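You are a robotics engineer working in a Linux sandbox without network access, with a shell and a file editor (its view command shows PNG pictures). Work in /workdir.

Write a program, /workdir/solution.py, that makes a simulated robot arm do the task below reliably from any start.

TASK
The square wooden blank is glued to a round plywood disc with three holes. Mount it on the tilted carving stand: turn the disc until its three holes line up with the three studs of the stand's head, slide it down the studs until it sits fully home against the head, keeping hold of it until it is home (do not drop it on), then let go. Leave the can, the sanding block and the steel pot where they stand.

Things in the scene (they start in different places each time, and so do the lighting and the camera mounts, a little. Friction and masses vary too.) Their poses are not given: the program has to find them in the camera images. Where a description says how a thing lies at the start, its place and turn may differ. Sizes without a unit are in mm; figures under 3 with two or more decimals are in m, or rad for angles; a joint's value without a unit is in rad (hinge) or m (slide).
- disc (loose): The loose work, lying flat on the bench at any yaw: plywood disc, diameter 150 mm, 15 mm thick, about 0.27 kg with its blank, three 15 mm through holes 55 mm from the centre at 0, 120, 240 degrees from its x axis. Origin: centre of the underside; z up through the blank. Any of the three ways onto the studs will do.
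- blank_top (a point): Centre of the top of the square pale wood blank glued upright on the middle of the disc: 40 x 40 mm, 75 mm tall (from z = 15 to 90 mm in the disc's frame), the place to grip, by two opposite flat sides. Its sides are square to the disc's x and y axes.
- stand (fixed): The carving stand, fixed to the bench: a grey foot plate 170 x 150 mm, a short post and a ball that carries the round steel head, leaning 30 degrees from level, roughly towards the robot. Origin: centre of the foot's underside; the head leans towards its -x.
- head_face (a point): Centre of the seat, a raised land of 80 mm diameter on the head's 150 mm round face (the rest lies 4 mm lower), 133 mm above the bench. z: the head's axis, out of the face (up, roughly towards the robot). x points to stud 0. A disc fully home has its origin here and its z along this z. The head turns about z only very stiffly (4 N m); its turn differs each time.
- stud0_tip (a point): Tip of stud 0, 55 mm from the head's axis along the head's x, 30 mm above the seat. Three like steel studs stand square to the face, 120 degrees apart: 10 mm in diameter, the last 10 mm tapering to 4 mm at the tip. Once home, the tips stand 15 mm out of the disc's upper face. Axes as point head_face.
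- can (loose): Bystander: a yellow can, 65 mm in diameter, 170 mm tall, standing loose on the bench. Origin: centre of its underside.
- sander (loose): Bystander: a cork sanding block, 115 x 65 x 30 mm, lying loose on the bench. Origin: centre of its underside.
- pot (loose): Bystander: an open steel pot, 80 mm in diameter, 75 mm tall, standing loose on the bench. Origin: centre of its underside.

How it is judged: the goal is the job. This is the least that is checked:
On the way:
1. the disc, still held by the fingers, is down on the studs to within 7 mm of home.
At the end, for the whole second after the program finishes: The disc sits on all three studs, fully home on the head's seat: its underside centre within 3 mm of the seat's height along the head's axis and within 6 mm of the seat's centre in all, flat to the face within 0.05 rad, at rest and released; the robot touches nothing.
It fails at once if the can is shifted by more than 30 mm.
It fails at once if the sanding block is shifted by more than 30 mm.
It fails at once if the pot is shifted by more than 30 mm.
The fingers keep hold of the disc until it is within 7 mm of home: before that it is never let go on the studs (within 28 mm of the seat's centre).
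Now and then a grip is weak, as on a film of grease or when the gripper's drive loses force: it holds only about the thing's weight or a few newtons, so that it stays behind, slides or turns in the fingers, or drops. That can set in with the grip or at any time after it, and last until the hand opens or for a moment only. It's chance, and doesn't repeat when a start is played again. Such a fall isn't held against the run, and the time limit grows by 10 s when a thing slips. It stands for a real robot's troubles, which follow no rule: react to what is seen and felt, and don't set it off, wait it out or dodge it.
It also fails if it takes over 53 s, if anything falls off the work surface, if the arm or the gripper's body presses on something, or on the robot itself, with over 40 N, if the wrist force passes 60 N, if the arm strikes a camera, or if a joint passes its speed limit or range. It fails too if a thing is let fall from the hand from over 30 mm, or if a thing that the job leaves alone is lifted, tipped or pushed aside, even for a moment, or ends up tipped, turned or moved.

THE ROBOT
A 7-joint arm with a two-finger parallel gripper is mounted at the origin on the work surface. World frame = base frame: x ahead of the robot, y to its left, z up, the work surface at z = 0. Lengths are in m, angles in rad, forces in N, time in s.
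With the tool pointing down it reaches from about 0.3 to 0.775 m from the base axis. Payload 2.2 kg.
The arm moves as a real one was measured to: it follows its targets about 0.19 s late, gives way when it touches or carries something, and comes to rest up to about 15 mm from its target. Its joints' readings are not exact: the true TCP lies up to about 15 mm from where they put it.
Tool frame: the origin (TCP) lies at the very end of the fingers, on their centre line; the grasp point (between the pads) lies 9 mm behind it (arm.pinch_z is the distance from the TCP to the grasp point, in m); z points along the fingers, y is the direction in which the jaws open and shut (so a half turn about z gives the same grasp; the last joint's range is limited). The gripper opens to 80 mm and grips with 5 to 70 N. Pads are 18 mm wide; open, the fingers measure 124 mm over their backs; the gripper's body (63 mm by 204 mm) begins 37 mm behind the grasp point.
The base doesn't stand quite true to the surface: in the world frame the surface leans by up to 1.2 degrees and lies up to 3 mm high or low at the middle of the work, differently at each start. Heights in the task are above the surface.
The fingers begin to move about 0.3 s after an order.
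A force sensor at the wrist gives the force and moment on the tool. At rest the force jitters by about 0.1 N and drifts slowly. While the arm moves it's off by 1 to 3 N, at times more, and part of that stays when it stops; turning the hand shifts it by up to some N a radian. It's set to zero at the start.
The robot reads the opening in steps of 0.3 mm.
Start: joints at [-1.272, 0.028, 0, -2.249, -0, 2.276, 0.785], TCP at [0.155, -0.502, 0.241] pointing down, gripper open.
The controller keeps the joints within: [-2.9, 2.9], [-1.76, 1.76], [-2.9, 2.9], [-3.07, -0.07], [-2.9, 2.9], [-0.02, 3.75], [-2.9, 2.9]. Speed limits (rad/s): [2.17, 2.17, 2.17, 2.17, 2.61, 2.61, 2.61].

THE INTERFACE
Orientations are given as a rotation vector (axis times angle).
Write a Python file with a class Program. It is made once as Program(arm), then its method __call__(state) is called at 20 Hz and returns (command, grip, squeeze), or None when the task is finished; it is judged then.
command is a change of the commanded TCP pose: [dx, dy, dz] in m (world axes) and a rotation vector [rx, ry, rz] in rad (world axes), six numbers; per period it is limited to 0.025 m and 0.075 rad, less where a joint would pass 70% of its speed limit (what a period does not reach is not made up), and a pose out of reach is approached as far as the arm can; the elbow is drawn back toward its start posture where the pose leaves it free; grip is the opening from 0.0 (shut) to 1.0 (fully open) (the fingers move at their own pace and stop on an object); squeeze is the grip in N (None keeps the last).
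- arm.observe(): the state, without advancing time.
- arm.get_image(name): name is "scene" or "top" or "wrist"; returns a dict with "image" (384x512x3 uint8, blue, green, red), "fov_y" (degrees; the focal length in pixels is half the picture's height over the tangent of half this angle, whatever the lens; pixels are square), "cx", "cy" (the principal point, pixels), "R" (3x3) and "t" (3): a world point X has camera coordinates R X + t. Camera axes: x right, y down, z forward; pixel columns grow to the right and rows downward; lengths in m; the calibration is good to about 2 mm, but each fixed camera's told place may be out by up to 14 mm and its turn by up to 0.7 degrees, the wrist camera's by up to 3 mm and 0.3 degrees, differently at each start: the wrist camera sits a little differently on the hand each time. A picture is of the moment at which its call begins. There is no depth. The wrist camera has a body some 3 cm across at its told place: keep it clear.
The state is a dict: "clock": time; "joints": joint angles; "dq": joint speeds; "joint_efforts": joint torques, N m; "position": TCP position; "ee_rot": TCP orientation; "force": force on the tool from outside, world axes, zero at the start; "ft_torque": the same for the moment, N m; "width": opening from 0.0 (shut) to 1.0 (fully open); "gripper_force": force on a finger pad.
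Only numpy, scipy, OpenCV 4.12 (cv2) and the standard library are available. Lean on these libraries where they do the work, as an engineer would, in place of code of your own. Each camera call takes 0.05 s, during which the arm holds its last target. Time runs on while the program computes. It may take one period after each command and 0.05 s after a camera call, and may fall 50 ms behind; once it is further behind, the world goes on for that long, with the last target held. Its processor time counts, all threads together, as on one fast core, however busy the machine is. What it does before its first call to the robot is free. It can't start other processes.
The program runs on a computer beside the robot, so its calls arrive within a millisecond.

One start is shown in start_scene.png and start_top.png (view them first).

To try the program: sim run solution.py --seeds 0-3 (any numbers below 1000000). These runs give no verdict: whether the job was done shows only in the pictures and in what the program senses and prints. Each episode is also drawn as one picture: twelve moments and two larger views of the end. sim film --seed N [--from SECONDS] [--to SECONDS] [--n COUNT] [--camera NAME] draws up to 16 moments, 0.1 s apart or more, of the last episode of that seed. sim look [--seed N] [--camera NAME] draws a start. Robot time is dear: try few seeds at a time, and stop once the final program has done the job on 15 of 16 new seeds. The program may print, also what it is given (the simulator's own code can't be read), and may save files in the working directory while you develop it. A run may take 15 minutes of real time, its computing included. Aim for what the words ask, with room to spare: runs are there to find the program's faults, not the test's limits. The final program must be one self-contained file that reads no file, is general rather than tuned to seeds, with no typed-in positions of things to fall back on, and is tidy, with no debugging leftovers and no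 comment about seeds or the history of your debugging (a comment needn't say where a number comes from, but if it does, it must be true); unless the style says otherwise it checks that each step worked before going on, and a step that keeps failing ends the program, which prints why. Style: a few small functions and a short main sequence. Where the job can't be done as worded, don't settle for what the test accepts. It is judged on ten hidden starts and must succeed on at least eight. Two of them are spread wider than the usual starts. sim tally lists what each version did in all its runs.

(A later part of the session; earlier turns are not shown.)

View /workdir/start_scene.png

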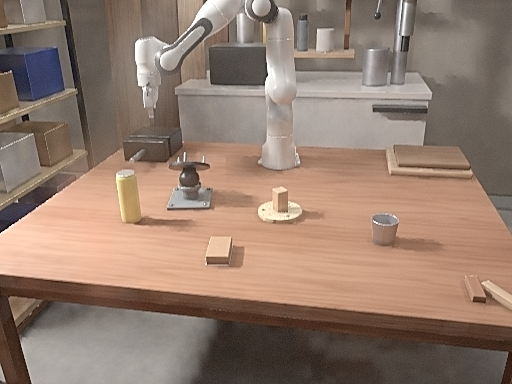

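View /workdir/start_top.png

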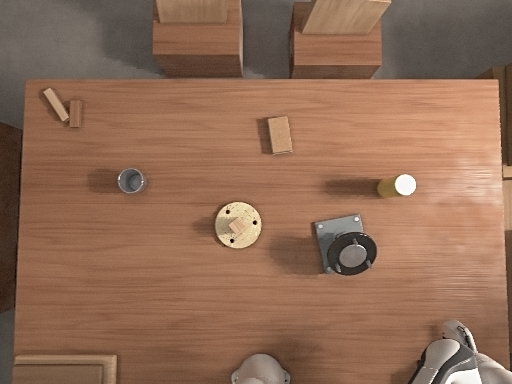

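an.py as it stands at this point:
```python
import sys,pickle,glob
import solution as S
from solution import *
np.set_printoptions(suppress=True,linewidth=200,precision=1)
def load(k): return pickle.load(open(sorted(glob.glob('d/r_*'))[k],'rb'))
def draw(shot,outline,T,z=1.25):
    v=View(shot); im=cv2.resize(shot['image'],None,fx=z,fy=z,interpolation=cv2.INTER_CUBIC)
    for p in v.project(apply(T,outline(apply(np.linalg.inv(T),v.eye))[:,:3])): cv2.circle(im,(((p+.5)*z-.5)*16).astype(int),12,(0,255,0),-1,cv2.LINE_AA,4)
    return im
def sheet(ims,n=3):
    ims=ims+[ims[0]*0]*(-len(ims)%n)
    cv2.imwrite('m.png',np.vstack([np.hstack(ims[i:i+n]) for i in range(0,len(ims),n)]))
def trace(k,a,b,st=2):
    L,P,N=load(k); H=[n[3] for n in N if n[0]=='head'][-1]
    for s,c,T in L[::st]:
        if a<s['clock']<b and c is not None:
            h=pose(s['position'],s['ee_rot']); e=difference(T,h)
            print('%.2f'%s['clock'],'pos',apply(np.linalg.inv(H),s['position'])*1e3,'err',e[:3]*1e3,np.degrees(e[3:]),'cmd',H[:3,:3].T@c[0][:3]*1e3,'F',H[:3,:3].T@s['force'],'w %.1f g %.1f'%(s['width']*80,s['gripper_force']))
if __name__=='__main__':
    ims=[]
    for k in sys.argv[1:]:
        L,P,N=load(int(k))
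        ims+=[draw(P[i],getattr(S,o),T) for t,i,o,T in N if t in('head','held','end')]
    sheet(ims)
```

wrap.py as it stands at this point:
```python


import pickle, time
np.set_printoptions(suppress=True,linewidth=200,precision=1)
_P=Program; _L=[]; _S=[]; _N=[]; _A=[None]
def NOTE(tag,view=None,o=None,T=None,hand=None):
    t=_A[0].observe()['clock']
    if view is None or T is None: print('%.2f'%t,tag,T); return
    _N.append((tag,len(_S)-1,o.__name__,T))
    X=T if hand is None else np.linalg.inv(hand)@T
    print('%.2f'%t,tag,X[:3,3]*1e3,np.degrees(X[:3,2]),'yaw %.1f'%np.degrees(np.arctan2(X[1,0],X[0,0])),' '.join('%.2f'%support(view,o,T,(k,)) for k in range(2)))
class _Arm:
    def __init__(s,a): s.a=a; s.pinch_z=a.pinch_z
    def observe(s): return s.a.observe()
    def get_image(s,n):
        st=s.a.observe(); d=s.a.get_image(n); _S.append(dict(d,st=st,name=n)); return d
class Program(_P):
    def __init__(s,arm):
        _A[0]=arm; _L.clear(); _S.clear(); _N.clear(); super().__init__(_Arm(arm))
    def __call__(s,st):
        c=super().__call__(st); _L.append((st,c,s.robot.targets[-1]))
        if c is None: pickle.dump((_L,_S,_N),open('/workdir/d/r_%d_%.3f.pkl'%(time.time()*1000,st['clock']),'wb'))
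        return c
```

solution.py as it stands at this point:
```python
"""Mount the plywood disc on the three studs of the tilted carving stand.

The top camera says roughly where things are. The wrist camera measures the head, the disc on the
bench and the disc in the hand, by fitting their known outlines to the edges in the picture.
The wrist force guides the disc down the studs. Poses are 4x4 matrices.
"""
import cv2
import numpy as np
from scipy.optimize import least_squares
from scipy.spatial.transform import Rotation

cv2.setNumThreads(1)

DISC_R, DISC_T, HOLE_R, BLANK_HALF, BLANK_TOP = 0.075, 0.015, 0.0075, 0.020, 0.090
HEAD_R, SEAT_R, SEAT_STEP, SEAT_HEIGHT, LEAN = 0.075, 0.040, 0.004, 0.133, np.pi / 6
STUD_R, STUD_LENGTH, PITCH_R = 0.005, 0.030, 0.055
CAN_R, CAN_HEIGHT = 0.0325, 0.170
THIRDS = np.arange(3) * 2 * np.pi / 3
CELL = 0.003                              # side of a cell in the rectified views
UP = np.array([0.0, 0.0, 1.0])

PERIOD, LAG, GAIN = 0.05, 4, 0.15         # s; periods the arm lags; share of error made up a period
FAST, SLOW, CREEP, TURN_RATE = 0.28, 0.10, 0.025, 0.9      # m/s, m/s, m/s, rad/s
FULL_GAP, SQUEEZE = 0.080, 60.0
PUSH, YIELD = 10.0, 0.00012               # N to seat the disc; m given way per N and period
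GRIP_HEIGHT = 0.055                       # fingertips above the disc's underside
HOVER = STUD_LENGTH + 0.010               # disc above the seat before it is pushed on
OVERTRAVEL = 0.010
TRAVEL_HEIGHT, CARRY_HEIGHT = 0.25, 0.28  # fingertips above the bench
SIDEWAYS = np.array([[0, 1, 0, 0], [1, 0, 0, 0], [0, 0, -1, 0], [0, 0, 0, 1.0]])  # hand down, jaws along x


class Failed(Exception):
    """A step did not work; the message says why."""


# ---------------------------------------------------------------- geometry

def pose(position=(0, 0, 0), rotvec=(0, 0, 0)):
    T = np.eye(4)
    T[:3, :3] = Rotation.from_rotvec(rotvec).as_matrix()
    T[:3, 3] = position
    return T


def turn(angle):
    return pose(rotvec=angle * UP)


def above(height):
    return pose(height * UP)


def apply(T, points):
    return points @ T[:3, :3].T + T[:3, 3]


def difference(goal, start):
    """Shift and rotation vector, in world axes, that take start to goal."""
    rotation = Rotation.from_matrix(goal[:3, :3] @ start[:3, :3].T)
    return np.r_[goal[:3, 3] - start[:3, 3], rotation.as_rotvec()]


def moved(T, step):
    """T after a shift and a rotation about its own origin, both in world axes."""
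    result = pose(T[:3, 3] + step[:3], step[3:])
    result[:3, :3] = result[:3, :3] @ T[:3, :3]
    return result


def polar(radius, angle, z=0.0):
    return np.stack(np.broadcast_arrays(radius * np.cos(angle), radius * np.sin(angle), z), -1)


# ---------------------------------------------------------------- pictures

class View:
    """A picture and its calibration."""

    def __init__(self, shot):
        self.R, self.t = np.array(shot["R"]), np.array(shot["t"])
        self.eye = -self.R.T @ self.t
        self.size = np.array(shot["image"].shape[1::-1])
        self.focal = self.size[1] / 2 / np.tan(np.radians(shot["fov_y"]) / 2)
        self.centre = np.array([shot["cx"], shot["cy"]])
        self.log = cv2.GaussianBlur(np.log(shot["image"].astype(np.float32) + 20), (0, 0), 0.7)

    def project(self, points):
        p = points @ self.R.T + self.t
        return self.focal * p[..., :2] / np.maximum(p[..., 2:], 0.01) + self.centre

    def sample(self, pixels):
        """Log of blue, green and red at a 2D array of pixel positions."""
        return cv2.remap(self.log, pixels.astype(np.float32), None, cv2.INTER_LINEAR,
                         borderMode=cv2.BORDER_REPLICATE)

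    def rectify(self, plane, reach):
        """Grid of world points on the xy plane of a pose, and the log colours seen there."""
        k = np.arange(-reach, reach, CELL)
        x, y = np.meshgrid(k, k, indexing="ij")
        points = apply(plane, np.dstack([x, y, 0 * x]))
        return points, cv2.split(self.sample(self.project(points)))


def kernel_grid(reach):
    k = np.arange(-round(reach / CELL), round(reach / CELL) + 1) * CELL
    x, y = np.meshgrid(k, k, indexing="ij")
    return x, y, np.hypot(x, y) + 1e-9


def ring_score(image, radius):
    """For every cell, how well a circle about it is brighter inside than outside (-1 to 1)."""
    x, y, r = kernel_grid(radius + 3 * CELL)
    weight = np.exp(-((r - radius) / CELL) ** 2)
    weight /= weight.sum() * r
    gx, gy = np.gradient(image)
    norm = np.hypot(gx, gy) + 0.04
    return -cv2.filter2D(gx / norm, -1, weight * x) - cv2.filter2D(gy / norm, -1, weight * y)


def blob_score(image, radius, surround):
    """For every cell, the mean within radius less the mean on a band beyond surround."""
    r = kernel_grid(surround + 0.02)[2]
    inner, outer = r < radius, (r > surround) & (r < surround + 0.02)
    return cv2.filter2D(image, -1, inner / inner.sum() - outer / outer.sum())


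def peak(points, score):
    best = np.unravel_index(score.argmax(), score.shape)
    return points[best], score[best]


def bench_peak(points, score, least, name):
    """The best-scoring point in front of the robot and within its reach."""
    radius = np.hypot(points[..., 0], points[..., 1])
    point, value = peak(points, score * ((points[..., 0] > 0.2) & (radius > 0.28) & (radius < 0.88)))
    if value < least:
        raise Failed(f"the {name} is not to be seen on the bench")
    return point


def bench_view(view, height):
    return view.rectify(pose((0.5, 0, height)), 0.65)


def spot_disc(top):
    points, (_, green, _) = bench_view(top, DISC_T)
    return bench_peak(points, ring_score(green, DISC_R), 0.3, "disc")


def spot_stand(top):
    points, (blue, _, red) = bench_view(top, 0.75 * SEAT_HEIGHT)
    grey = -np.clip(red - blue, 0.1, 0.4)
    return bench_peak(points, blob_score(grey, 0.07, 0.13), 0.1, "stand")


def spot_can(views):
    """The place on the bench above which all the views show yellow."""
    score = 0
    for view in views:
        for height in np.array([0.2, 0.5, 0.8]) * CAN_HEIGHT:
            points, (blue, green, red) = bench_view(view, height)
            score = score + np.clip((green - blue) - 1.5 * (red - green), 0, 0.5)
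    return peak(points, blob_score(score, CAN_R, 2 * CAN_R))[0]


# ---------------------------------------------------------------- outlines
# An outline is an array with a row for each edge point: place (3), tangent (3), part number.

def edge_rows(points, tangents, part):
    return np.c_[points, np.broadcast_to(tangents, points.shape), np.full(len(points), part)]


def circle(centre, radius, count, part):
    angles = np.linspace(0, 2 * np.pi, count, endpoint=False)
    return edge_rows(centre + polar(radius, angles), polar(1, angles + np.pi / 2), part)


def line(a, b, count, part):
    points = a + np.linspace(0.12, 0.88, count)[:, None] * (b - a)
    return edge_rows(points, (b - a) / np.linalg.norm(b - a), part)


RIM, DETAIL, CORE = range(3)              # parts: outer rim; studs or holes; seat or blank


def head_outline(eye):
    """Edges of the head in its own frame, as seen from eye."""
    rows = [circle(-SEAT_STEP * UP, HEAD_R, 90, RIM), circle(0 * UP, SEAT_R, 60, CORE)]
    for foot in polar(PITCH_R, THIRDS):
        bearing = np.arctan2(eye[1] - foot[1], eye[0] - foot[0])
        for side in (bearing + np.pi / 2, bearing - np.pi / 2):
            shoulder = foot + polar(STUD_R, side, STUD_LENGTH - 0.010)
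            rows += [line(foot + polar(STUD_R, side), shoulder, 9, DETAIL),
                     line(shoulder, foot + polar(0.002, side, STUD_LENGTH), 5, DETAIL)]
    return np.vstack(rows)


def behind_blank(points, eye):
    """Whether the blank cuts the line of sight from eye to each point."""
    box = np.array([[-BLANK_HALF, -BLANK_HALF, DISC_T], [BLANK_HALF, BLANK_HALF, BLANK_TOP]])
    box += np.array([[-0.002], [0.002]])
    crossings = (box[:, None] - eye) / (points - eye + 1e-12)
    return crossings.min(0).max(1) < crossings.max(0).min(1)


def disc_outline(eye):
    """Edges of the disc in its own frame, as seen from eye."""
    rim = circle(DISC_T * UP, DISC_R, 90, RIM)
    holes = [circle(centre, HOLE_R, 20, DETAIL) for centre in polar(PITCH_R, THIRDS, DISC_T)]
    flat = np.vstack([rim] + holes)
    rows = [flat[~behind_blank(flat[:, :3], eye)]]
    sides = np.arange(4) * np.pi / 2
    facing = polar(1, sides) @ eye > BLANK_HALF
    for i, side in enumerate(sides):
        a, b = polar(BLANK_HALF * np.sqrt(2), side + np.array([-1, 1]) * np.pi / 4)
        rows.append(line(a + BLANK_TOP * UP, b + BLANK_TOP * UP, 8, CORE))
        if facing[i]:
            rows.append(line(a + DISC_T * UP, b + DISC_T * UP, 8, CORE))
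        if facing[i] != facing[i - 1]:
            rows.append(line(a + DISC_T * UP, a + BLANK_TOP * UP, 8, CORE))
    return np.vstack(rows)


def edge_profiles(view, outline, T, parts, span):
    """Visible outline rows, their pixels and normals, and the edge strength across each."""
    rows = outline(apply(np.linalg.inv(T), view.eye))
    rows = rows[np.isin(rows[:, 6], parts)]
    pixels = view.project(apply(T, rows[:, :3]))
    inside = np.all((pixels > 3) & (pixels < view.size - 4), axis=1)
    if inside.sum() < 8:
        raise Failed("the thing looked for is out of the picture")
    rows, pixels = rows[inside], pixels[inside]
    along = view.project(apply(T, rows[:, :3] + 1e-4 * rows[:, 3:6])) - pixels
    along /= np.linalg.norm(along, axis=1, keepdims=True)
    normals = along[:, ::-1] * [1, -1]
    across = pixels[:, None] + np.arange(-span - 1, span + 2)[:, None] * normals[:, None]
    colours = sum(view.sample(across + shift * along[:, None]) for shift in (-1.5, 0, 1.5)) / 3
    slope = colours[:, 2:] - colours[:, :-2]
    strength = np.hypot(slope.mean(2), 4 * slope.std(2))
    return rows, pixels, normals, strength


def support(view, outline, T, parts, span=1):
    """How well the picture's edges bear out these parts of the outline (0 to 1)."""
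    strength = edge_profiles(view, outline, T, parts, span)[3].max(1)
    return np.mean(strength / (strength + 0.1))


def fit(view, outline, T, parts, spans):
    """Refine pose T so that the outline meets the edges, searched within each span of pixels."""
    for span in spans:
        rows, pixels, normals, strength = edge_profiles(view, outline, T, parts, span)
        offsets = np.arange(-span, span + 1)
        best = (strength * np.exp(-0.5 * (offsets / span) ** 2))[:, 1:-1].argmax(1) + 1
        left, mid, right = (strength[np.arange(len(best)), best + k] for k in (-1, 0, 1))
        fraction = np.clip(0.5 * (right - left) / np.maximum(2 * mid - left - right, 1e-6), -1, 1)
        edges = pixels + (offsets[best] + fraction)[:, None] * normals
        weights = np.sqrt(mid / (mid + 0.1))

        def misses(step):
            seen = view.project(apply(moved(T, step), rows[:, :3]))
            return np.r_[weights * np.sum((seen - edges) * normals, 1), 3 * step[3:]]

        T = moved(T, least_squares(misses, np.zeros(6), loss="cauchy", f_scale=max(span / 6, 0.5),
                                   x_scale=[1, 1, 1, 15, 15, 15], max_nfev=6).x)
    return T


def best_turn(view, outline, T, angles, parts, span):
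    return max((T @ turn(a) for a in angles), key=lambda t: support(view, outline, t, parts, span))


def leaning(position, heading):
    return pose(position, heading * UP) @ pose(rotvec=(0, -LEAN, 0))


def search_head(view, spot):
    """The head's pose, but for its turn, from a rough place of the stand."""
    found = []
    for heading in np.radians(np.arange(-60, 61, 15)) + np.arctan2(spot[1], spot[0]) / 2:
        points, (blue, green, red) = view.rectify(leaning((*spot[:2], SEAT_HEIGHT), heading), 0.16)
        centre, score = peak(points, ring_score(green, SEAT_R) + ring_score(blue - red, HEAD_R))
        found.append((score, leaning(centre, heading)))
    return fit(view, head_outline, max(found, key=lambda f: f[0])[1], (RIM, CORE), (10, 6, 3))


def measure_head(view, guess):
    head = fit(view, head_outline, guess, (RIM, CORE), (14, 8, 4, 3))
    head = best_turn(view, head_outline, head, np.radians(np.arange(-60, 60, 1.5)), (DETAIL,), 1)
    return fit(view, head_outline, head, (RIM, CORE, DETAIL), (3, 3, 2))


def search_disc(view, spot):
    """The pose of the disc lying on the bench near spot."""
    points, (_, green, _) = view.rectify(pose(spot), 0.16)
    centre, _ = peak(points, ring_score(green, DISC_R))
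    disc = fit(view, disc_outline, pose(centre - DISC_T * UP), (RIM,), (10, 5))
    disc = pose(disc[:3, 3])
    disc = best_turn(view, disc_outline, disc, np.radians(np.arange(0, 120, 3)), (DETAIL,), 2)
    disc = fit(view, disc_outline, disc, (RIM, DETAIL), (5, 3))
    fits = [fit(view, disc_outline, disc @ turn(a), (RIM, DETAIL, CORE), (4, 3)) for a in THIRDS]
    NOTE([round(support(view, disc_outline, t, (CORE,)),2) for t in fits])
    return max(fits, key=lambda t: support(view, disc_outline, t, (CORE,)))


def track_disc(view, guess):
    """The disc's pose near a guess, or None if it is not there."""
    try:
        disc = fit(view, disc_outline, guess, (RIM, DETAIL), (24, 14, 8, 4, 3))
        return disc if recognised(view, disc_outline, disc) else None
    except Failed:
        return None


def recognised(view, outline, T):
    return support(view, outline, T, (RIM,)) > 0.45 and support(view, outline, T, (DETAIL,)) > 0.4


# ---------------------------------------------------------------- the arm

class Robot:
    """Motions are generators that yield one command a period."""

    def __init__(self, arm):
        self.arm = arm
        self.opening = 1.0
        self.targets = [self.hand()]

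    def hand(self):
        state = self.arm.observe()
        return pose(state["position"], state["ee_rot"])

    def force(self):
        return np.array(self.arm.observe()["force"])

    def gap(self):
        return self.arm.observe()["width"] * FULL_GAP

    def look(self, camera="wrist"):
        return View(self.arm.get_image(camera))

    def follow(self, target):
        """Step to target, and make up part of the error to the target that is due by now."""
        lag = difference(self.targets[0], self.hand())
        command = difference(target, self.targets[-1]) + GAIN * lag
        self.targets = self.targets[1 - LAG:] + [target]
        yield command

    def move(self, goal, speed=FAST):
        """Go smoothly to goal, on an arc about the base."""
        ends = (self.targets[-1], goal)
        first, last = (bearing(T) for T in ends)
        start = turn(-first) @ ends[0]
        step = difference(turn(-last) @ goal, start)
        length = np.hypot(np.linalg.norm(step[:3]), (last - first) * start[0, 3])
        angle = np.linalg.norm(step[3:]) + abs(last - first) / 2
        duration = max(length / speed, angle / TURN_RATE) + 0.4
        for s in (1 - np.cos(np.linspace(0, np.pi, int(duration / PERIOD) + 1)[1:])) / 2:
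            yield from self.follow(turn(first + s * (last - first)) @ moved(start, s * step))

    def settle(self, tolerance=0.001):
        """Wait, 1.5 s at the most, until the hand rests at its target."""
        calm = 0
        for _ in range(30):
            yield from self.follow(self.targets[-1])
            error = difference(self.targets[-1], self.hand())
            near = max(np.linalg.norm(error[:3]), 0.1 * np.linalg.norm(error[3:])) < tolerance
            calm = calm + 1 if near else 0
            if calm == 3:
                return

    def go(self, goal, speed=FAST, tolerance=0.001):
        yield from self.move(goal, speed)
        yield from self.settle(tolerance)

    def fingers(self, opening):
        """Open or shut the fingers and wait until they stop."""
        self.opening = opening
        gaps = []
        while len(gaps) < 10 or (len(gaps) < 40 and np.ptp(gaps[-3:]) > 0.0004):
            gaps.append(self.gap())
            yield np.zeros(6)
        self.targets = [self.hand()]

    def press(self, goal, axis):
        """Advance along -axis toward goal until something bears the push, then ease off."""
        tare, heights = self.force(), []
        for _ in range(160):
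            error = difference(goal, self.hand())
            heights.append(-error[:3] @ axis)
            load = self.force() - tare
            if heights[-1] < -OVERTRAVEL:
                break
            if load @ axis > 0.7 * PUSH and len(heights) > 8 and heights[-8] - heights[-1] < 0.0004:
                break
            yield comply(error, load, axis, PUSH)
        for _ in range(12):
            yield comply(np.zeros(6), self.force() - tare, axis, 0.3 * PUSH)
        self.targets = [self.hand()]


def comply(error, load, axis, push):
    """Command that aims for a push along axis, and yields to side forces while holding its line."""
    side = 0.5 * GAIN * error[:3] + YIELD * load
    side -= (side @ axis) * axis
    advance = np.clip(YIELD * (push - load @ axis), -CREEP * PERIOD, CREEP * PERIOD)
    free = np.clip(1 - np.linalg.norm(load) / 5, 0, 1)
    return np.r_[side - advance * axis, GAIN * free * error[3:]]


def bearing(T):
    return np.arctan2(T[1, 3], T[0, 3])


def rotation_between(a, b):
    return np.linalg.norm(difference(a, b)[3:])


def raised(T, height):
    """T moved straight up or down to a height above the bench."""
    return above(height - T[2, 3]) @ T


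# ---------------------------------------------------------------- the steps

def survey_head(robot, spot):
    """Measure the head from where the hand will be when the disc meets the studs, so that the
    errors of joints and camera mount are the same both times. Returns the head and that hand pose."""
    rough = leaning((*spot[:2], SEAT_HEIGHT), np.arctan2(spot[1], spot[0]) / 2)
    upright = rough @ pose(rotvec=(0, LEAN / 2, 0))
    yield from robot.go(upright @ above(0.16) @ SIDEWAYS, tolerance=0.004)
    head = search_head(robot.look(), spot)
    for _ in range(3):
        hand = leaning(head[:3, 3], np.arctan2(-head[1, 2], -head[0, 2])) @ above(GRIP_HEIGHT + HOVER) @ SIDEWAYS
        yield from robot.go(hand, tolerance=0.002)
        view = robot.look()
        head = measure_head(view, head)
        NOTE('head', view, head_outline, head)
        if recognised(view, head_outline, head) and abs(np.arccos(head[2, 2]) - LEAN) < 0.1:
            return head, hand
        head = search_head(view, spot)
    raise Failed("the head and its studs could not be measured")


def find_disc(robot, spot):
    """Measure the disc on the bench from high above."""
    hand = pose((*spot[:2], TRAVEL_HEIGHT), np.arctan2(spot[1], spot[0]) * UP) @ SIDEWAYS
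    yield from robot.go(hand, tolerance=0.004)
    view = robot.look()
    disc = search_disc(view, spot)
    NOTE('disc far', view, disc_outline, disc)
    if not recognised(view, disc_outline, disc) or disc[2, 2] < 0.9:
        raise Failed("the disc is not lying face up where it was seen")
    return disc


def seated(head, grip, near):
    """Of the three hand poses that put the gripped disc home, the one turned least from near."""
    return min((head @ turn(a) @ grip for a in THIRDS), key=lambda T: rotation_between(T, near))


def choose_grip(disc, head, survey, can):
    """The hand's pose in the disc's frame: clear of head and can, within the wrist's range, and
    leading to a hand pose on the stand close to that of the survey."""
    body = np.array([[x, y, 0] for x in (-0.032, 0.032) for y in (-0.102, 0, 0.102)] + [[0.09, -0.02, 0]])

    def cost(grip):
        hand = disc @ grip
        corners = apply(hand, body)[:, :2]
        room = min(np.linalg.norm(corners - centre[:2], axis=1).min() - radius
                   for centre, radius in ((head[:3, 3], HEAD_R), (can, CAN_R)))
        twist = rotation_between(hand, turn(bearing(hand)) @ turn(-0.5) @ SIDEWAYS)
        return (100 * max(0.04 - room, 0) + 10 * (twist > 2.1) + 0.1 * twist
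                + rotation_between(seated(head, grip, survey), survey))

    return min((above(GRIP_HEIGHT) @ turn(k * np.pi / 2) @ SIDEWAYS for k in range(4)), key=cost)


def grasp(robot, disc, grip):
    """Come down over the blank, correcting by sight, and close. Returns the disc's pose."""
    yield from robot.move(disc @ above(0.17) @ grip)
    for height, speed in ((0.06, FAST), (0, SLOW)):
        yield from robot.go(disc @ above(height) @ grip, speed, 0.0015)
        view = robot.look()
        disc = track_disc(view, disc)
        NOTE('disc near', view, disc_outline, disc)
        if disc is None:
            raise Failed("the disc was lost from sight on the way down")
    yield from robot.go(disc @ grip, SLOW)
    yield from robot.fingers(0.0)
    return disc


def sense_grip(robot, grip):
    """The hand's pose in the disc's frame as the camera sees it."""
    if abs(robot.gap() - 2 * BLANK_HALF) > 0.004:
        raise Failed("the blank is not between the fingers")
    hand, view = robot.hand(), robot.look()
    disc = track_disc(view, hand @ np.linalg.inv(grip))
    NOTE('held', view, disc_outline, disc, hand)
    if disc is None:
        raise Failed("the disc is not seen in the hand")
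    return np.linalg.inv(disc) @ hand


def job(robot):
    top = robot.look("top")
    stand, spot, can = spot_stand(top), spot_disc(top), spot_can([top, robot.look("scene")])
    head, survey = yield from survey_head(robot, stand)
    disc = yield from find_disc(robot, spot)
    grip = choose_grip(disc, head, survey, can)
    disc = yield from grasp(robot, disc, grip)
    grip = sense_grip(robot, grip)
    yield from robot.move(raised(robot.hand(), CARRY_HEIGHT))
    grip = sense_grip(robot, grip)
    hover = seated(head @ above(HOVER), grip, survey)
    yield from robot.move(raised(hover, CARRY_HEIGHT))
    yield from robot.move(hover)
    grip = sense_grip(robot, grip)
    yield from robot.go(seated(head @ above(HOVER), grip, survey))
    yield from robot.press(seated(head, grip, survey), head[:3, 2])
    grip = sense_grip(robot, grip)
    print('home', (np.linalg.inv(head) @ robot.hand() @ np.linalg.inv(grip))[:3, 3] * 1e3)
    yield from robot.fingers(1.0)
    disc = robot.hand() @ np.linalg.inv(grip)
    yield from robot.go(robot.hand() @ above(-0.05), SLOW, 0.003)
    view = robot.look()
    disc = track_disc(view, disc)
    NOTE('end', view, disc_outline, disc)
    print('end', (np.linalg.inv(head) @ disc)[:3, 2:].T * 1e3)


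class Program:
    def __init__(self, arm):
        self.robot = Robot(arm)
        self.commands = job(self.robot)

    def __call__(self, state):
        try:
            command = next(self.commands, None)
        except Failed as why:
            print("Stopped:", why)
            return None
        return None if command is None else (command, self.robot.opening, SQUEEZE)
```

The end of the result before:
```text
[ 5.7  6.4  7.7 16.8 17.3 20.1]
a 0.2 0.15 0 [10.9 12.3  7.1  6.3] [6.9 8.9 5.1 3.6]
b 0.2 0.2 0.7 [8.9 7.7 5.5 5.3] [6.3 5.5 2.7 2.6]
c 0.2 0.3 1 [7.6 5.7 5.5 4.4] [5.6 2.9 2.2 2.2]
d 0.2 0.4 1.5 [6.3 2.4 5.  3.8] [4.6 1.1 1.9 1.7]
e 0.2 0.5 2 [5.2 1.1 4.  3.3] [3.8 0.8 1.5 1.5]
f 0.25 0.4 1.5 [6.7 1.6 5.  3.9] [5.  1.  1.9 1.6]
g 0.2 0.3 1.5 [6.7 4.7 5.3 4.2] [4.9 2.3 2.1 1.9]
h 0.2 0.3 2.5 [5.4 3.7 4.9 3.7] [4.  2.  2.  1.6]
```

```bash
cd /workdir; cat > solution.py <<'E'
"""Mount the plywood disc on the three studs of the tilted carving stand.

The fixed cameras say roughly where things are. The wrist camera measures the head, the disc on the
bench and the disc in the hand, by fitting their known outlines to the edges in the picture.
The wrist force guides the disc down the studs. Poses are 4x4 matrices; a grip is the hand's pose
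in the disc's frame. Steps that move the arm are generators that yield one command a period.
"""
import cv2
import numpy as np
from scipy.optimize import least_squares
from scipy.spatial.transform import Rotation

cv2.setNumThreads(1)

# The things, in m. The head's two radii are those of its edges as they show in the pictures.
DISC_R, DISC_T, HOLE_R, BLANK_HALF, BLANK_TOP = 0.075, 0.015, 0.0075, 0.020, 0.090
HEAD_R, SEAT_R, SEAT_STEP, SEAT_HEIGHT, LEAN = 0.074, 0.0403, 0.004, 0.133, np.pi / 6
STUD_R, STUD_LENGTH, PITCH_R = 0.005, 0.030, 0.055
CAN_R, CAN_HEIGHT = 0.0325, 0.170
THIRDS = np.arange(3) * 2 * np.pi / 3
UP = np.array([0.0, 0.0, 1.0])
CELL = 0.003                                # side of a cell in a rectified picture
RIM, DETAIL, CORE = range(3)                # parts of an outline: rim; studs or holes; seat or blank

# The arm.
PERIOD, LAG = 0.05, 0.22                    # s
GAIN_P, GAIN_I = 1.5, 0.35                  # on the pose error; GAIN_I is per period
FAST, SLOW, CREEP = 0.28, 0.12, 0.03        # m/s
TURN_RATE = 0.9                             # rad/s
FULL_GAP, SQUEEZE = 0.080, 60.0             # m, N
PUSH, SOFTNESS = 10.0, 0.0005               # N on the seat; m that the hand gives way per N
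GRIP_HEIGHT = 0.055                         # fingertips above the disc's underside
APPROACH = STUD_LENGTH + 0.030              # disc above the seat where the slide begins
CARRY_HEIGHT = 0.285                        # fingertips above the bench: the disc clears all
SIDEWAYS = np.array([[0.0, 1, 0, 0], [1, 0, 0, 0], [0, 0, -1, 0], [0, 0, 0, 1]])  # down, jaws along x


class Failed(Exception):
    """A step did not work; the message says why."""


# ---------------------------------------------------------------- geometry

def pose(position=(0, 0, 0), rotvec=(0, 0, 0)):
    T = np.eye(4)
    T[:3, :3] = Rotation.from_rotvec(rotvec).as_matrix()
    T[:3, 3] = position
    return T


def turn(angle):
    return pose(rotvec=angle * UP)


def pitch(angle):
    return pose(rotvec=(0, angle, 0))


def above(height):
    return pose(height * UP)


def leaning(position, heading):
    return pose(position, heading * UP) @ pitch(-LEAN)


def raised(T, height):
    """T moved straight up or down to a height above the bench."""
    return above(height - T[2, 3]) @ T


def bearing(T):
    return np.arctan2(T[1, 3], T[0, 3])


def apply(T, points):
    return points @ T[:3, :3].T + T[:3, 3]


def difference(goal, start):
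    """Shift and rotation vector, in world axes, that take start to goal."""
    rotation = Rotation.from_matrix(goal[:3, :3] @ start[:3, :3].T)
    return np.r_[goal[:3, 3] - start[:3, 3], rotation.as_rotvec()]


def distance(a, b):
    return np.linalg.norm(a[:3, 3] - b[:3, 3])


def angle_between(a, b):
    return np.linalg.norm(difference(a, b)[3:])


def moved(T, step):
    """T after a shift and a rotation about its own origin, both in world axes."""
    result = pose(T[:3, 3] + step[:3], step[3:])
    result[:3, :3] = result[:3, :3] @ T[:3, :3]
    return result


def polar(radius, angle, z=0.0):
    return np.stack(np.broadcast_arrays(radius * np.cos(angle), radius * np.sin(angle), z), -1)


def nearest_third(T, near):
    """Of T and its two like turns about z, the one turned least from near."""
    return min((T @ turn(a) for a in THIRDS), key=lambda t: angle_between(t, near))


# ---------------------------------------------------------------- finding things roughly

class View:
    """A picture and its calibration."""

    def __init__(self, shot):
        self.R, self.t = np.array(shot["R"]), np.array(shot["t"])
        self.eye = -self.R.T @ self.t
        self.size = np.array(shot["image"].shape[1::-1])
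        self.focal = self.size[1] / 2 / np.tan(np.radians(shot["fov_y"]) / 2)
        self.centre = np.array([shot["cx"], shot["cy"]])
        self.log = cv2.GaussianBlur(np.log(shot["image"].astype(np.float32) + 20), (0, 0), 0.7)

    def project(self, points):
        p = points @ self.R.T + self.t
        return self.focal * p[..., :2] / np.maximum(p[..., 2:], 0.01) + self.centre

    def sample(self, pixels):
        """Log of blue, green and red at a 2D array of pixel positions."""
        return cv2.remap(self.log, pixels.astype(np.float32), None, cv2.INTER_LINEAR,
                         borderMode=cv2.BORDER_REPLICATE)

    def rectify(self, plane, reach):
        """Grid of world points on the xy plane of a pose, and the log colours seen there."""
        x, y, _ = grid(reach)
        points = apply(plane, np.dstack([x, y, 0 * x]))
        return points, cv2.split(self.sample(self.project(points)))


def grid(reach):
    """x, y and radius of the cells of a square about the origin."""
    k = np.arange(-round(reach / CELL), round(reach / CELL) + 1) * CELL
    x, y = np.meshgrid(k, k, indexing="ij")
    return x, y, np.hypot(x, y) + 1e-9


def ring_score(image, radius):
    """For every cell, how well a circle about it is brighter inside than outside (-1 to 1)."""
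    x, y, r = grid(radius + 3 * CELL)
    weight = np.exp(-((r - radius) / CELL) ** 2)
    weight /= weight.sum() * r
    gx, gy = np.gradient(image)
    norm = np.hypot(gx, gy) + 0.04
    return -cv2.filter2D(gx / norm, -1, weight * x) - cv2.filter2D(gy / norm, -1, weight * y)


def blob_score(image, radius, surround):
    """For every cell, the mean within radius less the mean on a band beyond surround."""
    r = grid(surround + 0.02)[2]
    inner, outer = r < radius, (r > surround) & (r < surround + 0.02)
    return cv2.filter2D(image, -1, inner / inner.sum() - outer / outer.sum())


def peak(points, score):
    best = np.unravel_index(score.argmax(), score.shape)
    return points[best], score[best]


def bench_view(view, height):
    return view.rectify(pose((0.5, 0, height)), 0.65)


def bench_peak(points, score, least, name):
    """The best-scoring point in front of the robot and within its reach."""
    radius = np.hypot(points[..., 0], points[..., 1])
    point, value = peak(points, score * ((points[..., 0] > 0.2) & (radius > 0.28) & (radius < 0.85)))
    if value < least:
        raise Failed(f"the {name} is not to be seen on the bench")
    return point


def spot_disc(top):
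    points, (_, green, _) = bench_view(top, DISC_T)
    x, y, _ = bench_peak(points, ring_score(green, DISC_R), 0.3, "disc")
    return pose((x, y, 0), np.arctan2(y, x) * UP)


def spot_head(top):
    points, (blue, _, red) = bench_view(top, 0.75 * SEAT_HEIGHT)
    grey = -np.clip(red - blue, 0.1, 0.4)
    x, y, _ = bench_peak(points, blob_score(grey, 0.07, 0.13), 0.1, "stand")
    return leaning((x, y, SEAT_HEIGHT), np.arctan2(y, x) / 2)


def spot_can(views):
    """The place on the bench above which all the views show yellow."""
    yellow = 0
    for view in views:
        for height in np.array([0.2, 0.5, 0.8]) * CAN_HEIGHT:
            points, (blue, green, red) = bench_view(view, height)
            yellow = yellow + np.clip((green - blue) - 1.5 * (red - green), 0, 0.5)
    return peak(points, blob_score(yellow, CAN_R, 2 * CAN_R))[0]


# ---------------------------------------------------------------- fitting outlines
# An outline has a row for each edge point: place (3), tangent (3), part number.

def edge_rows(points, tangents, part):
    return np.c_[points, np.broadcast_to(tangents, points.shape), np.full(len(points), part)]


def circle(centre, radius, count, part):
    angles = np.linspace(0, 2 * np.pi, count, endpoint=False)
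    return edge_rows(centre + polar(radius, angles), polar(1, angles + np.pi / 2), part)


def line(a, b, count, part):
    points = a + np.linspace(0.12, 0.88, count)[:, None] * (b - a)
    return edge_rows(points, (b - a) / np.linalg.norm(b - a), part)


def head_outline(eye):
    """Edges of the head in its own frame, as seen from eye."""
    rows = [circle(-SEAT_STEP * UP, HEAD_R, 90, RIM), circle(0 * UP, SEAT_R, 60, CORE)]
    for foot in polar(PITCH_R, THIRDS):
        towards = np.arctan2(eye[1] - foot[1], eye[0] - foot[0])
        for side in (towards + np.pi / 2, towards - np.pi / 2):
            shoulder = foot + polar(STUD_R, side, STUD_LENGTH - 0.010)
            rows += [line(foot + polar(STUD_R, side), shoulder, 9, DETAIL),
                     line(shoulder, foot + polar(0.002, side, STUD_LENGTH), 5, DETAIL)]
    return np.vstack(rows)


def behind_blank(points, eye):
    """Whether the blank cuts the line of sight from eye to each point."""
    half = BLANK_HALF + 0.002
    box = np.array([[-half, -half, DISC_T - 0.002], [half, half, BLANK_TOP]])
    crossings = (box[:, None] - eye) / (points - eye + 1e-12)
    return crossings.min(0).max(1) < crossings.max(0).min(1)


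def disc_outline(eye):
    """Edges of the disc in its own frame, as seen from eye."""
    holes = [circle(centre, HOLE_R, 20, DETAIL) for centre in polar(PITCH_R, THIRDS, DISC_T)]
    face = np.vstack([circle(DISC_T * UP, DISC_R, 90, RIM)] + holes)
    rows = [face[~behind_blank(face[:, :3], eye)]]
    sides = np.arange(4) * np.pi / 2
    facing = polar(1, sides) @ eye > BLANK_HALF
    foot, top = DISC_T * UP, (BLANK_TOP - 0.0005) * UP       # the blank's edges are rounded
    for i, side in enumerate(sides):
        a, b = polar((BLANK_HALF - 0.0005) * np.sqrt(2), side + np.array([-1, 1]) * np.pi / 4)
        rows.append(line(a + top, b + top, 8, CORE))
        if facing[i]:
            rows.append(line(a + foot, b + foot, 8, CORE))
        if facing[i] != facing[i - 1]:
            rows.append(line(a + foot, a + top, 8, CORE))
    return np.vstack(rows)


def edge_profiles(view, outline, T, parts, span):
    """Outline points in the picture, their pixels and normals, and the edge strength across each."""
    rows = outline(apply(np.linalg.inv(T), view.eye))
    pixels = view.project(apply(T, rows[:, :3]))
    used = np.isin(rows[:, 6], parts) & np.all((pixels > 3) & (pixels < view.size - 4), axis=1)
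    if used.sum() < 8:
        raise Failed("the thing looked for is out of the picture")
    rows, pixels = rows[used], pixels[used]
    along = view.project(apply(T, rows[:, :3] + 1e-4 * rows[:, 3:6])) - pixels
    along /= np.linalg.norm(along, axis=1, keepdims=True)
    normals = along[:, ::-1] * [1, -1]
    across = pixels[:, None] + np.arange(-span - 1, span + 2)[:, None] * normals[:, None]
    colours = sum(view.sample(across + shift * along[:, None]) for shift in (-1.5, 0, 1.5)) / 3
    slope = colours[:, 2:] - colours[:, :-2]
    return rows[:, :3], pixels, normals, np.hypot(slope.mean(2), 4 * slope.std(2))


def support(view, outline, T, part, span=1):
    """How strong the picture's edges are along a part of the outline (0 to 1)."""
    strength = edge_profiles(view, outline, T, (part,), span)[3].max(1)
    return np.mean(strength / (strength + 0.1))


def agreement(view, outline, T, part):
    """Share of a part of the outline that lies on the strongest edge near it."""
    strength = edge_profiles(view, outline, T, (part,), 6)[3]
    return np.mean((np.abs(strength.argmax(1) - 6) <= 1) & (strength.max(1) > 0.04))


def fit(view, outline, T, parts, spans):
    """Refine pose T so that the outline meets the edges, searched within each span of pixels."""
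    for span in spans:
        points, pixels, normals, strength = edge_profiles(view, outline, T, parts, span)
        offsets = np.arange(-span, span + 1)
        best = (strength * np.exp(-0.5 * (offsets / span) ** 2))[:, 1:-1].argmax(1) + 1
        left, mid, right = (strength[np.arange(len(best)), best + k] for k in (-1, 0, 1))
        fraction = np.clip(0.5 * (right - left) / np.maximum(2 * mid - left - right, 1e-6), -1, 1)
        edges = pixels + (offsets[best] + fraction)[:, None] * normals
        weights = np.sqrt(mid / (mid + 0.1))

        def misses(step):
            seen = view.project(apply(moved(T, step), points))
            return np.r_[weights * np.sum((seen - edges) * normals, 1), 3 * step[3:]]

        T = moved(T, least_squares(misses, np.zeros(6), loss="cauchy", f_scale=max(span / 6, 0.5),
                                   x_scale=[1, 1, 1, 15, 15, 15], max_nfev=6).x)
    return T


def best_turn(view, outline, T, span):
    """T turned about its z so that the studs or holes meet the edges best."""
    turns = (T @ turn(a) for a in np.radians(np.arange(-60, 60, 1.5 * span)))
    return max(turns, key=lambda t: support(view, outline, t, DETAIL, span))


def search_head(view, rough):
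    """The head's pose from a rough one, whatever its turn and the direction of its lean."""
    found = []
    for heading in np.radians(np.arange(-60, 61, 15)):
        plane = moved(rough, np.r_[0, 0, 0, heading * UP])
        points, (blue, green, red) = view.rectify(plane, 0.16)
        plane[:3, 3], score = peak(points, ring_score(green, SEAT_R) + ring_score(blue - red, HEAD_R))
        found.append((score, plane))
    head = fit(view, head_outline, max(found, key=lambda f: f[0])[1], (RIM, CORE), (12, 8, 4, 3))
    head = best_turn(view, head_outline, head, 1)
    return fit(view, head_outline, head, (RIM, CORE, DETAIL), (3, 3, 2))


def is_disc(view, disc):
    return agreement(view, disc_outline, disc, RIM) > 0.55 and agreement(view, disc_outline, disc, DETAIL) > 0.35


def search_disc(view, rough):
    """The pose of the disc lying on the xy plane of a rough pose, whatever its turn."""
    points, (_, green, _) = view.rectify(rough @ above(DISC_T), 0.2)
    disc = rough.copy()
    disc[:3, 3] = peak(points, ring_score(green, DISC_R))[0] - DISC_T * rough[:3, 2]
    disc[:3, 3] = fit(view, disc_outline, disc, (RIM,), (10, 5))[:3, 3]
    disc = fit(view, disc_outline, best_turn(view, disc_outline, disc, 2), (RIM, DETAIL), (6, 4, 3))
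    fits = [fit(view, disc_outline, disc @ turn(a), (RIM, DETAIL, CORE), (4, 3)) for a in THIRDS]
    disc = max(fits, key=lambda t: support(view, disc_outline, t, CORE))
    NOTE(['%.2f/%.2f'%(support(view, disc_outline, t, CORE),agreement(view, disc_outline, t, CORE)) for t in fits])
    NOTE('disc far', view, disc_outline, disc)
    if not is_disc(view, disc):
        raise Failed("the disc is not lying face up where it was looked for")
    return disc


def track_disc(view, guesses):
    """The disc's pose, from the first guess that leads to it."""
    for guess in guesses:
        for spans in ((6, 4, 3), (24, 14, 8, 4, 3)):
            try:
                disc = fit(view, disc_outline, guess, (RIM, DETAIL), spans)
                if is_disc(view, disc):
                    return disc
            except Failed:
                break
    raise Failed("the disc is not seen where it should be")


# ---------------------------------------------------------------- the arm

class Robot:
    """Keeps the hand on its target against joint friction and load."""

    def __init__(self, arm):
        self.arm = arm
        self.opening = 1.0
        self.rest()

    def hand(self):
        state = self.arm.observe()
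        return pose(state["position"], state["ee_rot"])

    def force(self):
        return np.array(self.arm.observe()["force"])

    def clock(self):
        return self.arm.observe()["clock"]

    def gap(self):
        return self.arm.observe()["width"] * FULL_GAP

    def look(self, camera="wrist"):
        return View(self.arm.get_image(camera))

    def rest(self):
        """Take the hand's present pose as the target."""
        self.target = self.due = self.hand()
        self.error, self.time = np.zeros(6), self.clock()

    def follow(self, target, load=np.zeros(3)):
        """One period of PI control on the pose that the lagging arm should have reached by now.
        Under a load the hand gives way like a spring and stops forcing its orientation."""
        share = 1 - np.exp((self.time - self.clock()) / LAG)
        self.due = moved(self.due, share * difference(self.target, self.due))
        error = difference(self.due, self.hand()) + np.r_[SOFTNESS * load, 0, 0, 0]
        gain = GAIN_I * np.repeat([1, max(1 - np.linalg.norm(load) / 3, 0)], 3)
        command = difference(target, self.target) + gain * error + GAIN_P * (error - self.error)
        self.target, self.error, self.time = target, error, self.clock()
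        yield command

    def move(self, goal, speed=FAST, watch=None):
        """Go smoothly to goal on an arc about the base, calling watch every few periods."""
        first, last = bearing(self.target), bearing(goal)
        start = turn(-first) @ self.target
        step = difference(turn(-last) @ goal, start)
        length = np.hypot(np.linalg.norm(step[:3]), (last - first) * start[0, 3])
        angle = np.linalg.norm(step[3:]) + abs(last - first) / 2
        count = int((max(length / speed, angle / TURN_RATE) + 0.4) / PERIOD)
        for i in range(1, count + 1):
            if watch and i % 8 == 0 and i < count:
                watch()                     # the picture takes this period
                continue
            s = (1 - np.cos(np.pi * i / count)) / 2
            yield from self.follow(turn(first + s * (last - first)) @ moved(start, s * step))

    def go(self, goal, speed=FAST, tolerance=0.002):
        """Move to goal and wait, 1.2 s at the most, for the hand to settle there."""
        yield from self.move(goal, speed)
        calm = 0
        for _ in range(24):
            hand = self.hand()
            calm = calm + 1 if max(distance(goal, hand), 0.1 * angle_between(goal, hand)) < tolerance else 0
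            if calm == 3:
                return
            yield from self.follow(goal)

    def fingers(self, opening):
        """Open or shut the fingers and wait until they stop."""
        self.opening = opening
        gaps = []
        while len(gaps) < 10 or (len(gaps) < 40 and np.ptp(gaps[-3:]) > 0.0004):
            gaps.append(self.gap())
            yield np.zeros(6)
        self.rest()

    def press(self, goal, axis):
        """Slide down axis to goal until something bears the push, then ease off. If held up well
        short of goal, feel around on a widening spiral."""
        tare, heights, spiral = self.force(), [], 0.0
        aim = (self.target[:3, 3] - goal[:3, 3]) @ axis

        def step(lead):
            load = self.force() - tare
            load *= max(1 - 1.0 / (np.linalg.norm(load) + 1e-9), 0)     # 1 N of dead band
            offset = lead * axis + goal[:3, :3] @ polar(0.002 * spiral, 4 * spiral)
            return self.follow(pose(offset) @ goal, load)

        while spiral < 4 and len(heights) < 200:
            height = (self.hand()[:3, 3] - goal[:3, 3]) @ axis
            heights.append(height)
            pushing = (self.force() - tare) @ axis > 0.6 * PUSH
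            stalled = pushing and len(heights) > 6 and heights[-6] - height < 0.0005
            if height < -0.008 or (stalled and height < 0.004):
                break
            spiral += PERIOD * stalled
            aim = max(aim - CREEP * PERIOD, height - PUSH * SOFTNESS - CREEP * LAG * (not pushing))
            yield from step(aim)
        for _ in range(10):
            yield from step(heights[-1] - 0.2 * PUSH * SOFTNESS)
        self.rest()


# ---------------------------------------------------------------- the steps

def overview(head):
    """A hand pose from which the whole head is seen, clear of anything on it."""
    upright = leaning(head[:3, 3], np.arctan2(-head[1, 2], -head[0, 2])) @ pitch(LEAN / 2)
    return upright @ above(0.17) @ SIDEWAYS


def survey_head(robot, head):
    """Measure the head from where the hand will be when the disc meets the studs, so that the errors
    of joints and camera mount are alike both times. Two looks must agree. Returns head and hand."""
    yield from robot.go(overview(head), tolerance=0.005)
    head = search_head(robot.look(), head)
    for height in (0.01, 0.03, 0.0):
        hand = overview(head) @ pose((0, 0, 0.17)) @ SIDEWAYS @ pitch(-LEAN / 2)
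        hand = hand @ above(STUD_LENGTH + GRIP_HEIGHT + height) @ SIDEWAYS
        yield from robot.go(hand)
        view, before = robot.look(), head
        head = search_head(view, before)
        NOTE('head', view, head_outline, head)
        NOTE('vs far %.1f %.1f'%(distance(head,before)*1e3,np.degrees(angle_between(nearest_third(head, before), before))))
        if (agreement(view, head_outline, head, CORE) > 0.5 and distance(head, before) < 0.012
                and angle_between(nearest_third(head, before), before) < 0.08):
            return head, hand
    raise Failed("the head and its studs could not be measured")


def height_on_head(disc, head):
    """Height of the disc above the seat if it is on the studs, else infinity."""
    seen = np.linalg.inv(head) @ disc
    lined_up = np.hypot(*seen[:2, 3]) < 0.009 and angle_between(nearest_third(head, disc), disc) < 0.2
    return seen[2, 3] if lined_up and seen[2, 3] < STUD_LENGTH else np.inf


def look_for_disc(robot, place):
    """Measure the disc from above a place on the bench or on the head."""
    on_bench = place[2, 3] < SEAT_HEIGHT / 2
    hand = pose((*place[:2, 3], 0.25), bearing(place) * UP) @ SIDEWAYS if on_bench else overview(place)
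    yield from robot.go(hand, tolerance=0.005)
    return search_disc(robot.look(), place)


def find_disc(robot, place):
    """Look at the likely place; failing that, draw the arm back and search the whole bench."""
    try:
        return (yield from look_for_disc(robot, place))
    except Failed:
        yield from robot.go(turn(bearing(robot.hand())) @ pose((0.3, 0, 0.38)) @ SIDEWAYS, tolerance=0.02)
        return (yield from look_for_disc(robot, spot_disc(robot.look("top"))))


def hand_on_head(head, grip, survey):
    """Of the three hand poses that put the disc home, the one turned least from the survey's."""
    return nearest_third(head, survey @ np.linalg.inv(grip)) @ grip


def choose_grip(disc, head, survey, can):
    """A grip clear of head and can, within the wrist's range, and leading to a hand pose on the
    stand close to that of the survey."""
    body = np.array([[x, y, 0] for x in (-0.032, 0.032) for y in (-0.102, 0, 0.102)] + [[0.09, -0.02, 0]])
    obstacles = [(can, CAN_R), (head[:3, 3], HEAD_R)] if disc[2, 3] < SEAT_HEIGHT / 2 else []

    def cost(grip):
        hand = disc @ grip
        gaps = [np.linalg.norm(apply(hand, body)[:, :2] - c[:2], axis=1).min() - r for c, r in obstacles]
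        twist = angle_between(hand, turn(bearing(hand) - 0.4) @ SIDEWAYS)
        return (100 * (0.04 - min(gaps + [0.04])) + 10 * (twist > 2.2) + 0.1 * twist
                + angle_between(hand_on_head(head, grip, survey), survey))

    return min((above(GRIP_HEIGHT) @ turn(k * np.pi / 2) @ SIDEWAYS for k in range(4)), key=cost)


def sense_grip(robot, grip):
    """The grip as the camera sees it now; the disc may have slid or swung since it was grip."""
    if abs(robot.gap() - 2 * BLANK_HALF) > 0.004:
        raise Failed("the blank is not between the fingers")
    hand = robot.hand()
    guesses = (hand @ pitch(swing) @ above(slide) @ np.linalg.inv(grip)
               for swing in (0, 0.2, -0.2) for slide in (0, 0.012, 0.024))
    view = robot.look()
    disc = track_disc(view, guesses)
    NOTE('held', view, disc_outline, disc, hand)
    return np.linalg.inv(disc) @ hand


def check_grip(robot, grip, limit):
    """Fail if the disc has slipped in the fingers by more than limit."""
    now = sense_grip(robot, grip)
    if distance(now, grip) > limit or angle_between(now, grip) > 0.04 + 8 * limit:
        raise Failed("the disc is slipping in the fingers")
    return now


def grasp(robot, disc, grip):
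    """Come down over the blank, correcting by sight, and close. Returns the grip taken."""
    yield from robot.move(disc @ above(0.12) @ grip)
    for height, speed in ((0.06, FAST), (0, SLOW)):
        yield from robot.go(disc @ above(height) @ grip, speed)
        view = robot.look()
        disc = track_disc(view, [disc])
        NOTE('disc near', view, disc_outline, disc)
    if distance(disc @ grip, robot.hand()) > 0.003:
        yield from robot.go(disc @ grip, SLOW)
    yield from robot.fingers(0.0)
    return sense_grip(robot, grip)


def carry(robot, grip, head, survey):
    """Lift the disc and line it up above the studs, watching it all the way. Returns the grip."""
    def watch(limit):
        return lambda: check_grip(robot, grip, limit)

    yield from robot.move(robot.hand() @ above(-STUD_LENGTH), SLOW, watch(0.004))
    yield from robot.move(raised(robot.target, CARRY_HEIGHT), FAST, watch(0.004))
    start = hand_on_head(head @ above(APPROACH), grip, survey)
    yield from robot.move(raised(start, CARRY_HEIGHT), FAST, watch(0.015))
    grip = check_grip(robot, grip, 0.015)
    yield from robot.go(hand_on_head(head @ above(APPROACH), grip, survey), tolerance=0.004)
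    return check_grip(robot, grip, 0.015)


def slide_home(robot, grip, head, survey):
    """Press the disc down the studs, and see that it is home before letting go."""
    for _ in range(2):
        yield from robot.press(hand_on_head(head, grip, survey), head[:3, 2])
        grip = sense_grip(robot, grip)
        disc = robot.hand() @ np.linalg.inv(grip)
        NOTE(('home', (np.linalg.inv(head) @ disc)[:3, 3] * 1e3))
        if height_on_head(disc, head) < 0.004:
            return disc
    raise Failed("the disc did not go home on the studs")


def let_go(robot, disc, head):
    """Open, back away along the blank and see that the disc has stayed home."""
    yield from robot.fingers(1.0)
    yield from robot.go(robot.hand() @ above(-0.055), SLOW, 0.005)
    view = robot.look()
    disc = track_disc(view, [disc])
    NOTE('end', view, disc_outline, disc)
    NOTE(('end', (np.linalg.inv(head) @ disc)[:3, 2:].T * 1e3))
    if height_on_head(disc, head) > 0.004 or disc[:3, 2] @ head[:3, 2] < np.cos(0.05):
        raise Failed("the disc did not stay home")


def recover(robot, grip, place, head):
    """Put the disc back on its place if it is still in the hand, and get clear with open fingers.
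    Returns where it is likely to be."""
    def holding():
        return robot.opening == 0 and robot.gap() > BLANK_HALF

    robot.rest()
    if holding() and distance(robot.hand(), place @ grip) > 0.04:
        if distance(robot.hand(), head) < GRIP_HEIGHT + APPROACH:
            yield from robot.move(robot.hand() @ above(-0.04), SLOW)
        if np.linalg.norm(difference(place @ grip, robot.hand())[:2]) > 0.02:
            yield from robot.move(raised(robot.target, CARRY_HEIGHT))
            yield from robot.move(raised(place @ grip, CARRY_HEIGHT))
        if holding():
            yield from robot.go(place @ above(0.035) @ grip, tolerance=0.005)
    if holding():
        yield from robot.press(place @ grip, UP)
    yield from robot.fingers(1.0)
    yield from robot.move(robot.hand() @ above(-0.07))
    yield from robot.move(raised(robot.target, max(robot.target[2, 3], 0.22)))
    return min((place, head), key=lambda T: np.linalg.norm(difference(T, robot.hand())[:2]))


def job(robot):
    top = robot.look("top")
    can = spot_can([top, robot.look("scene")])
    place = likely = spot_disc(top)
    head, survey = yield from survey_head(robot, spot_head(top))
    for _ in range(4):
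        disc = yield from find_disc(robot, likely)
        if disc[2, 3] < SEAT_HEIGHT / 2:
            place = disc
        grip = choose_grip(disc, head, survey, can)
        try:
            grip = yield from grasp(robot, disc, grip)
            if height_on_head(disc, head) > STUD_LENGTH:
                grip = yield from carry(robot, grip, head, survey)
            disc = yield from slide_home(robot, grip, head, survey)
            yield from let_go(robot, disc, head)
            print("The disc is home on the stand.")
            return
        except Failed as why:
            print(f"Trying again at {robot.clock():.1f} s: {why}.")
            likely = yield from recover(robot, grip, place, head)
    raise Failed("four tries did not get the disc home")


class Program:
    def __init__(self, arm):
        self.robot = Robot(arm)
        self.commands = job(self.robot)

    def __call__(self, state):
        try:
            command = next(self.commands, None)
        except Failed as why:
            print(f"Stopped: {why}.")
            return None
        return None if command is None else (command, self.robot.opening, SQUEEZE)
E
sed -i 's/s.robot.targets\[-1\]/s.robot.due/; s/support(view,o,T,(k,)) for k in range(2)/agreement(view,o,T,k) for k in range(3)/' wrap.py
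cat > t4.py <<'E'
from an import *
S.NOTE=lambda *a: print('   ',a[0]) if len(a)==1 else None
for f in sorted(glob.glob('d/r_*')):
    L,P,N=pickle.load(open(f,'rb'))
    for t,i,o,T in N:
        v=View(P[i]);o=getattr(S,o)
        if t=='head': T2=search_head(v,T); print(difference(T2,T)*1e3);T=T2
        if t=='disc far': search_disc(v,pose((*T[:2,3],0)))
        print(t,['%.2f'%agreement(v,o,T,k) for k in range(3)])
for f in sorted(glob.glob('d/p1_*')):
    log,p=pickle.load(open(f,'rb'))
    for i in(6,7): search_disc(View(p[i]),spot_disc(View(p[0])))
E
python3 t4.py
```

```text
[-1.5 -0.2  2.4 11.9  9.   8.2]
head ['0.96', '0.86', '1.00']
    ['0.31/0.22', '0.32/0.20', '0.51/0.61']
disc far ['1.00', '0.93', '0.72']
disc near ['1.00', '0.97', '0.41']
disc near ['0.89', '0.70', '0.18']
held ['0.95', '0.75', '0.15']
held ['0.93', '0.62', '0.24']
held ['0.93', '0.95', '0.18']
held ['0.88', '0.80', '0.29']
end ['1.00', '0.85', '0.21']
[-1.5  0.8  2.2  8.  -8.1 14.1]
head ['0.88', '0.88', '0.98']
    ['0.37/0.17', '0.62/0.67', '0.41/0.25']
disc far ['1.00', '0.58', '0.62']
disc near ['1.00', '0.78', '0.41']
disc near ['0.89', '0.87', '0.44']
held ['0.96', '0.62', '0.18']
held ['0.93', '0.62', '0.21']
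held ['0.67', '0.56', '0.31']
held ['0.71', '0.53', '0.41']
end ['0.57', '0.42', '0.09']
    ['0.25/0.14', '0.25/0.16', '0.46/0.61']
    ['0.21/0.07', '0.22/0.06', '0.49/0.56']
    ['0.35/0.27', '0.48/0.50', '0.32/0.09']
Traceback (most recent call last):
  File "/workdir/t4.py", line 12, in <module>
    for i in(6,7): search_disc(View(p[i]),spot_disc(View(p[0])))
                   ~~~~~~~~~~~^^^^^^^^^^^^^^^^^^^^^^^^^^^^^^^^^^
  File "/workdir/solution.py", line 343, in search_disc
    raise Failed("the disc is not lying face up where it was looked for")
solution.Failed: the disc is not lying face up where it was looked for
```

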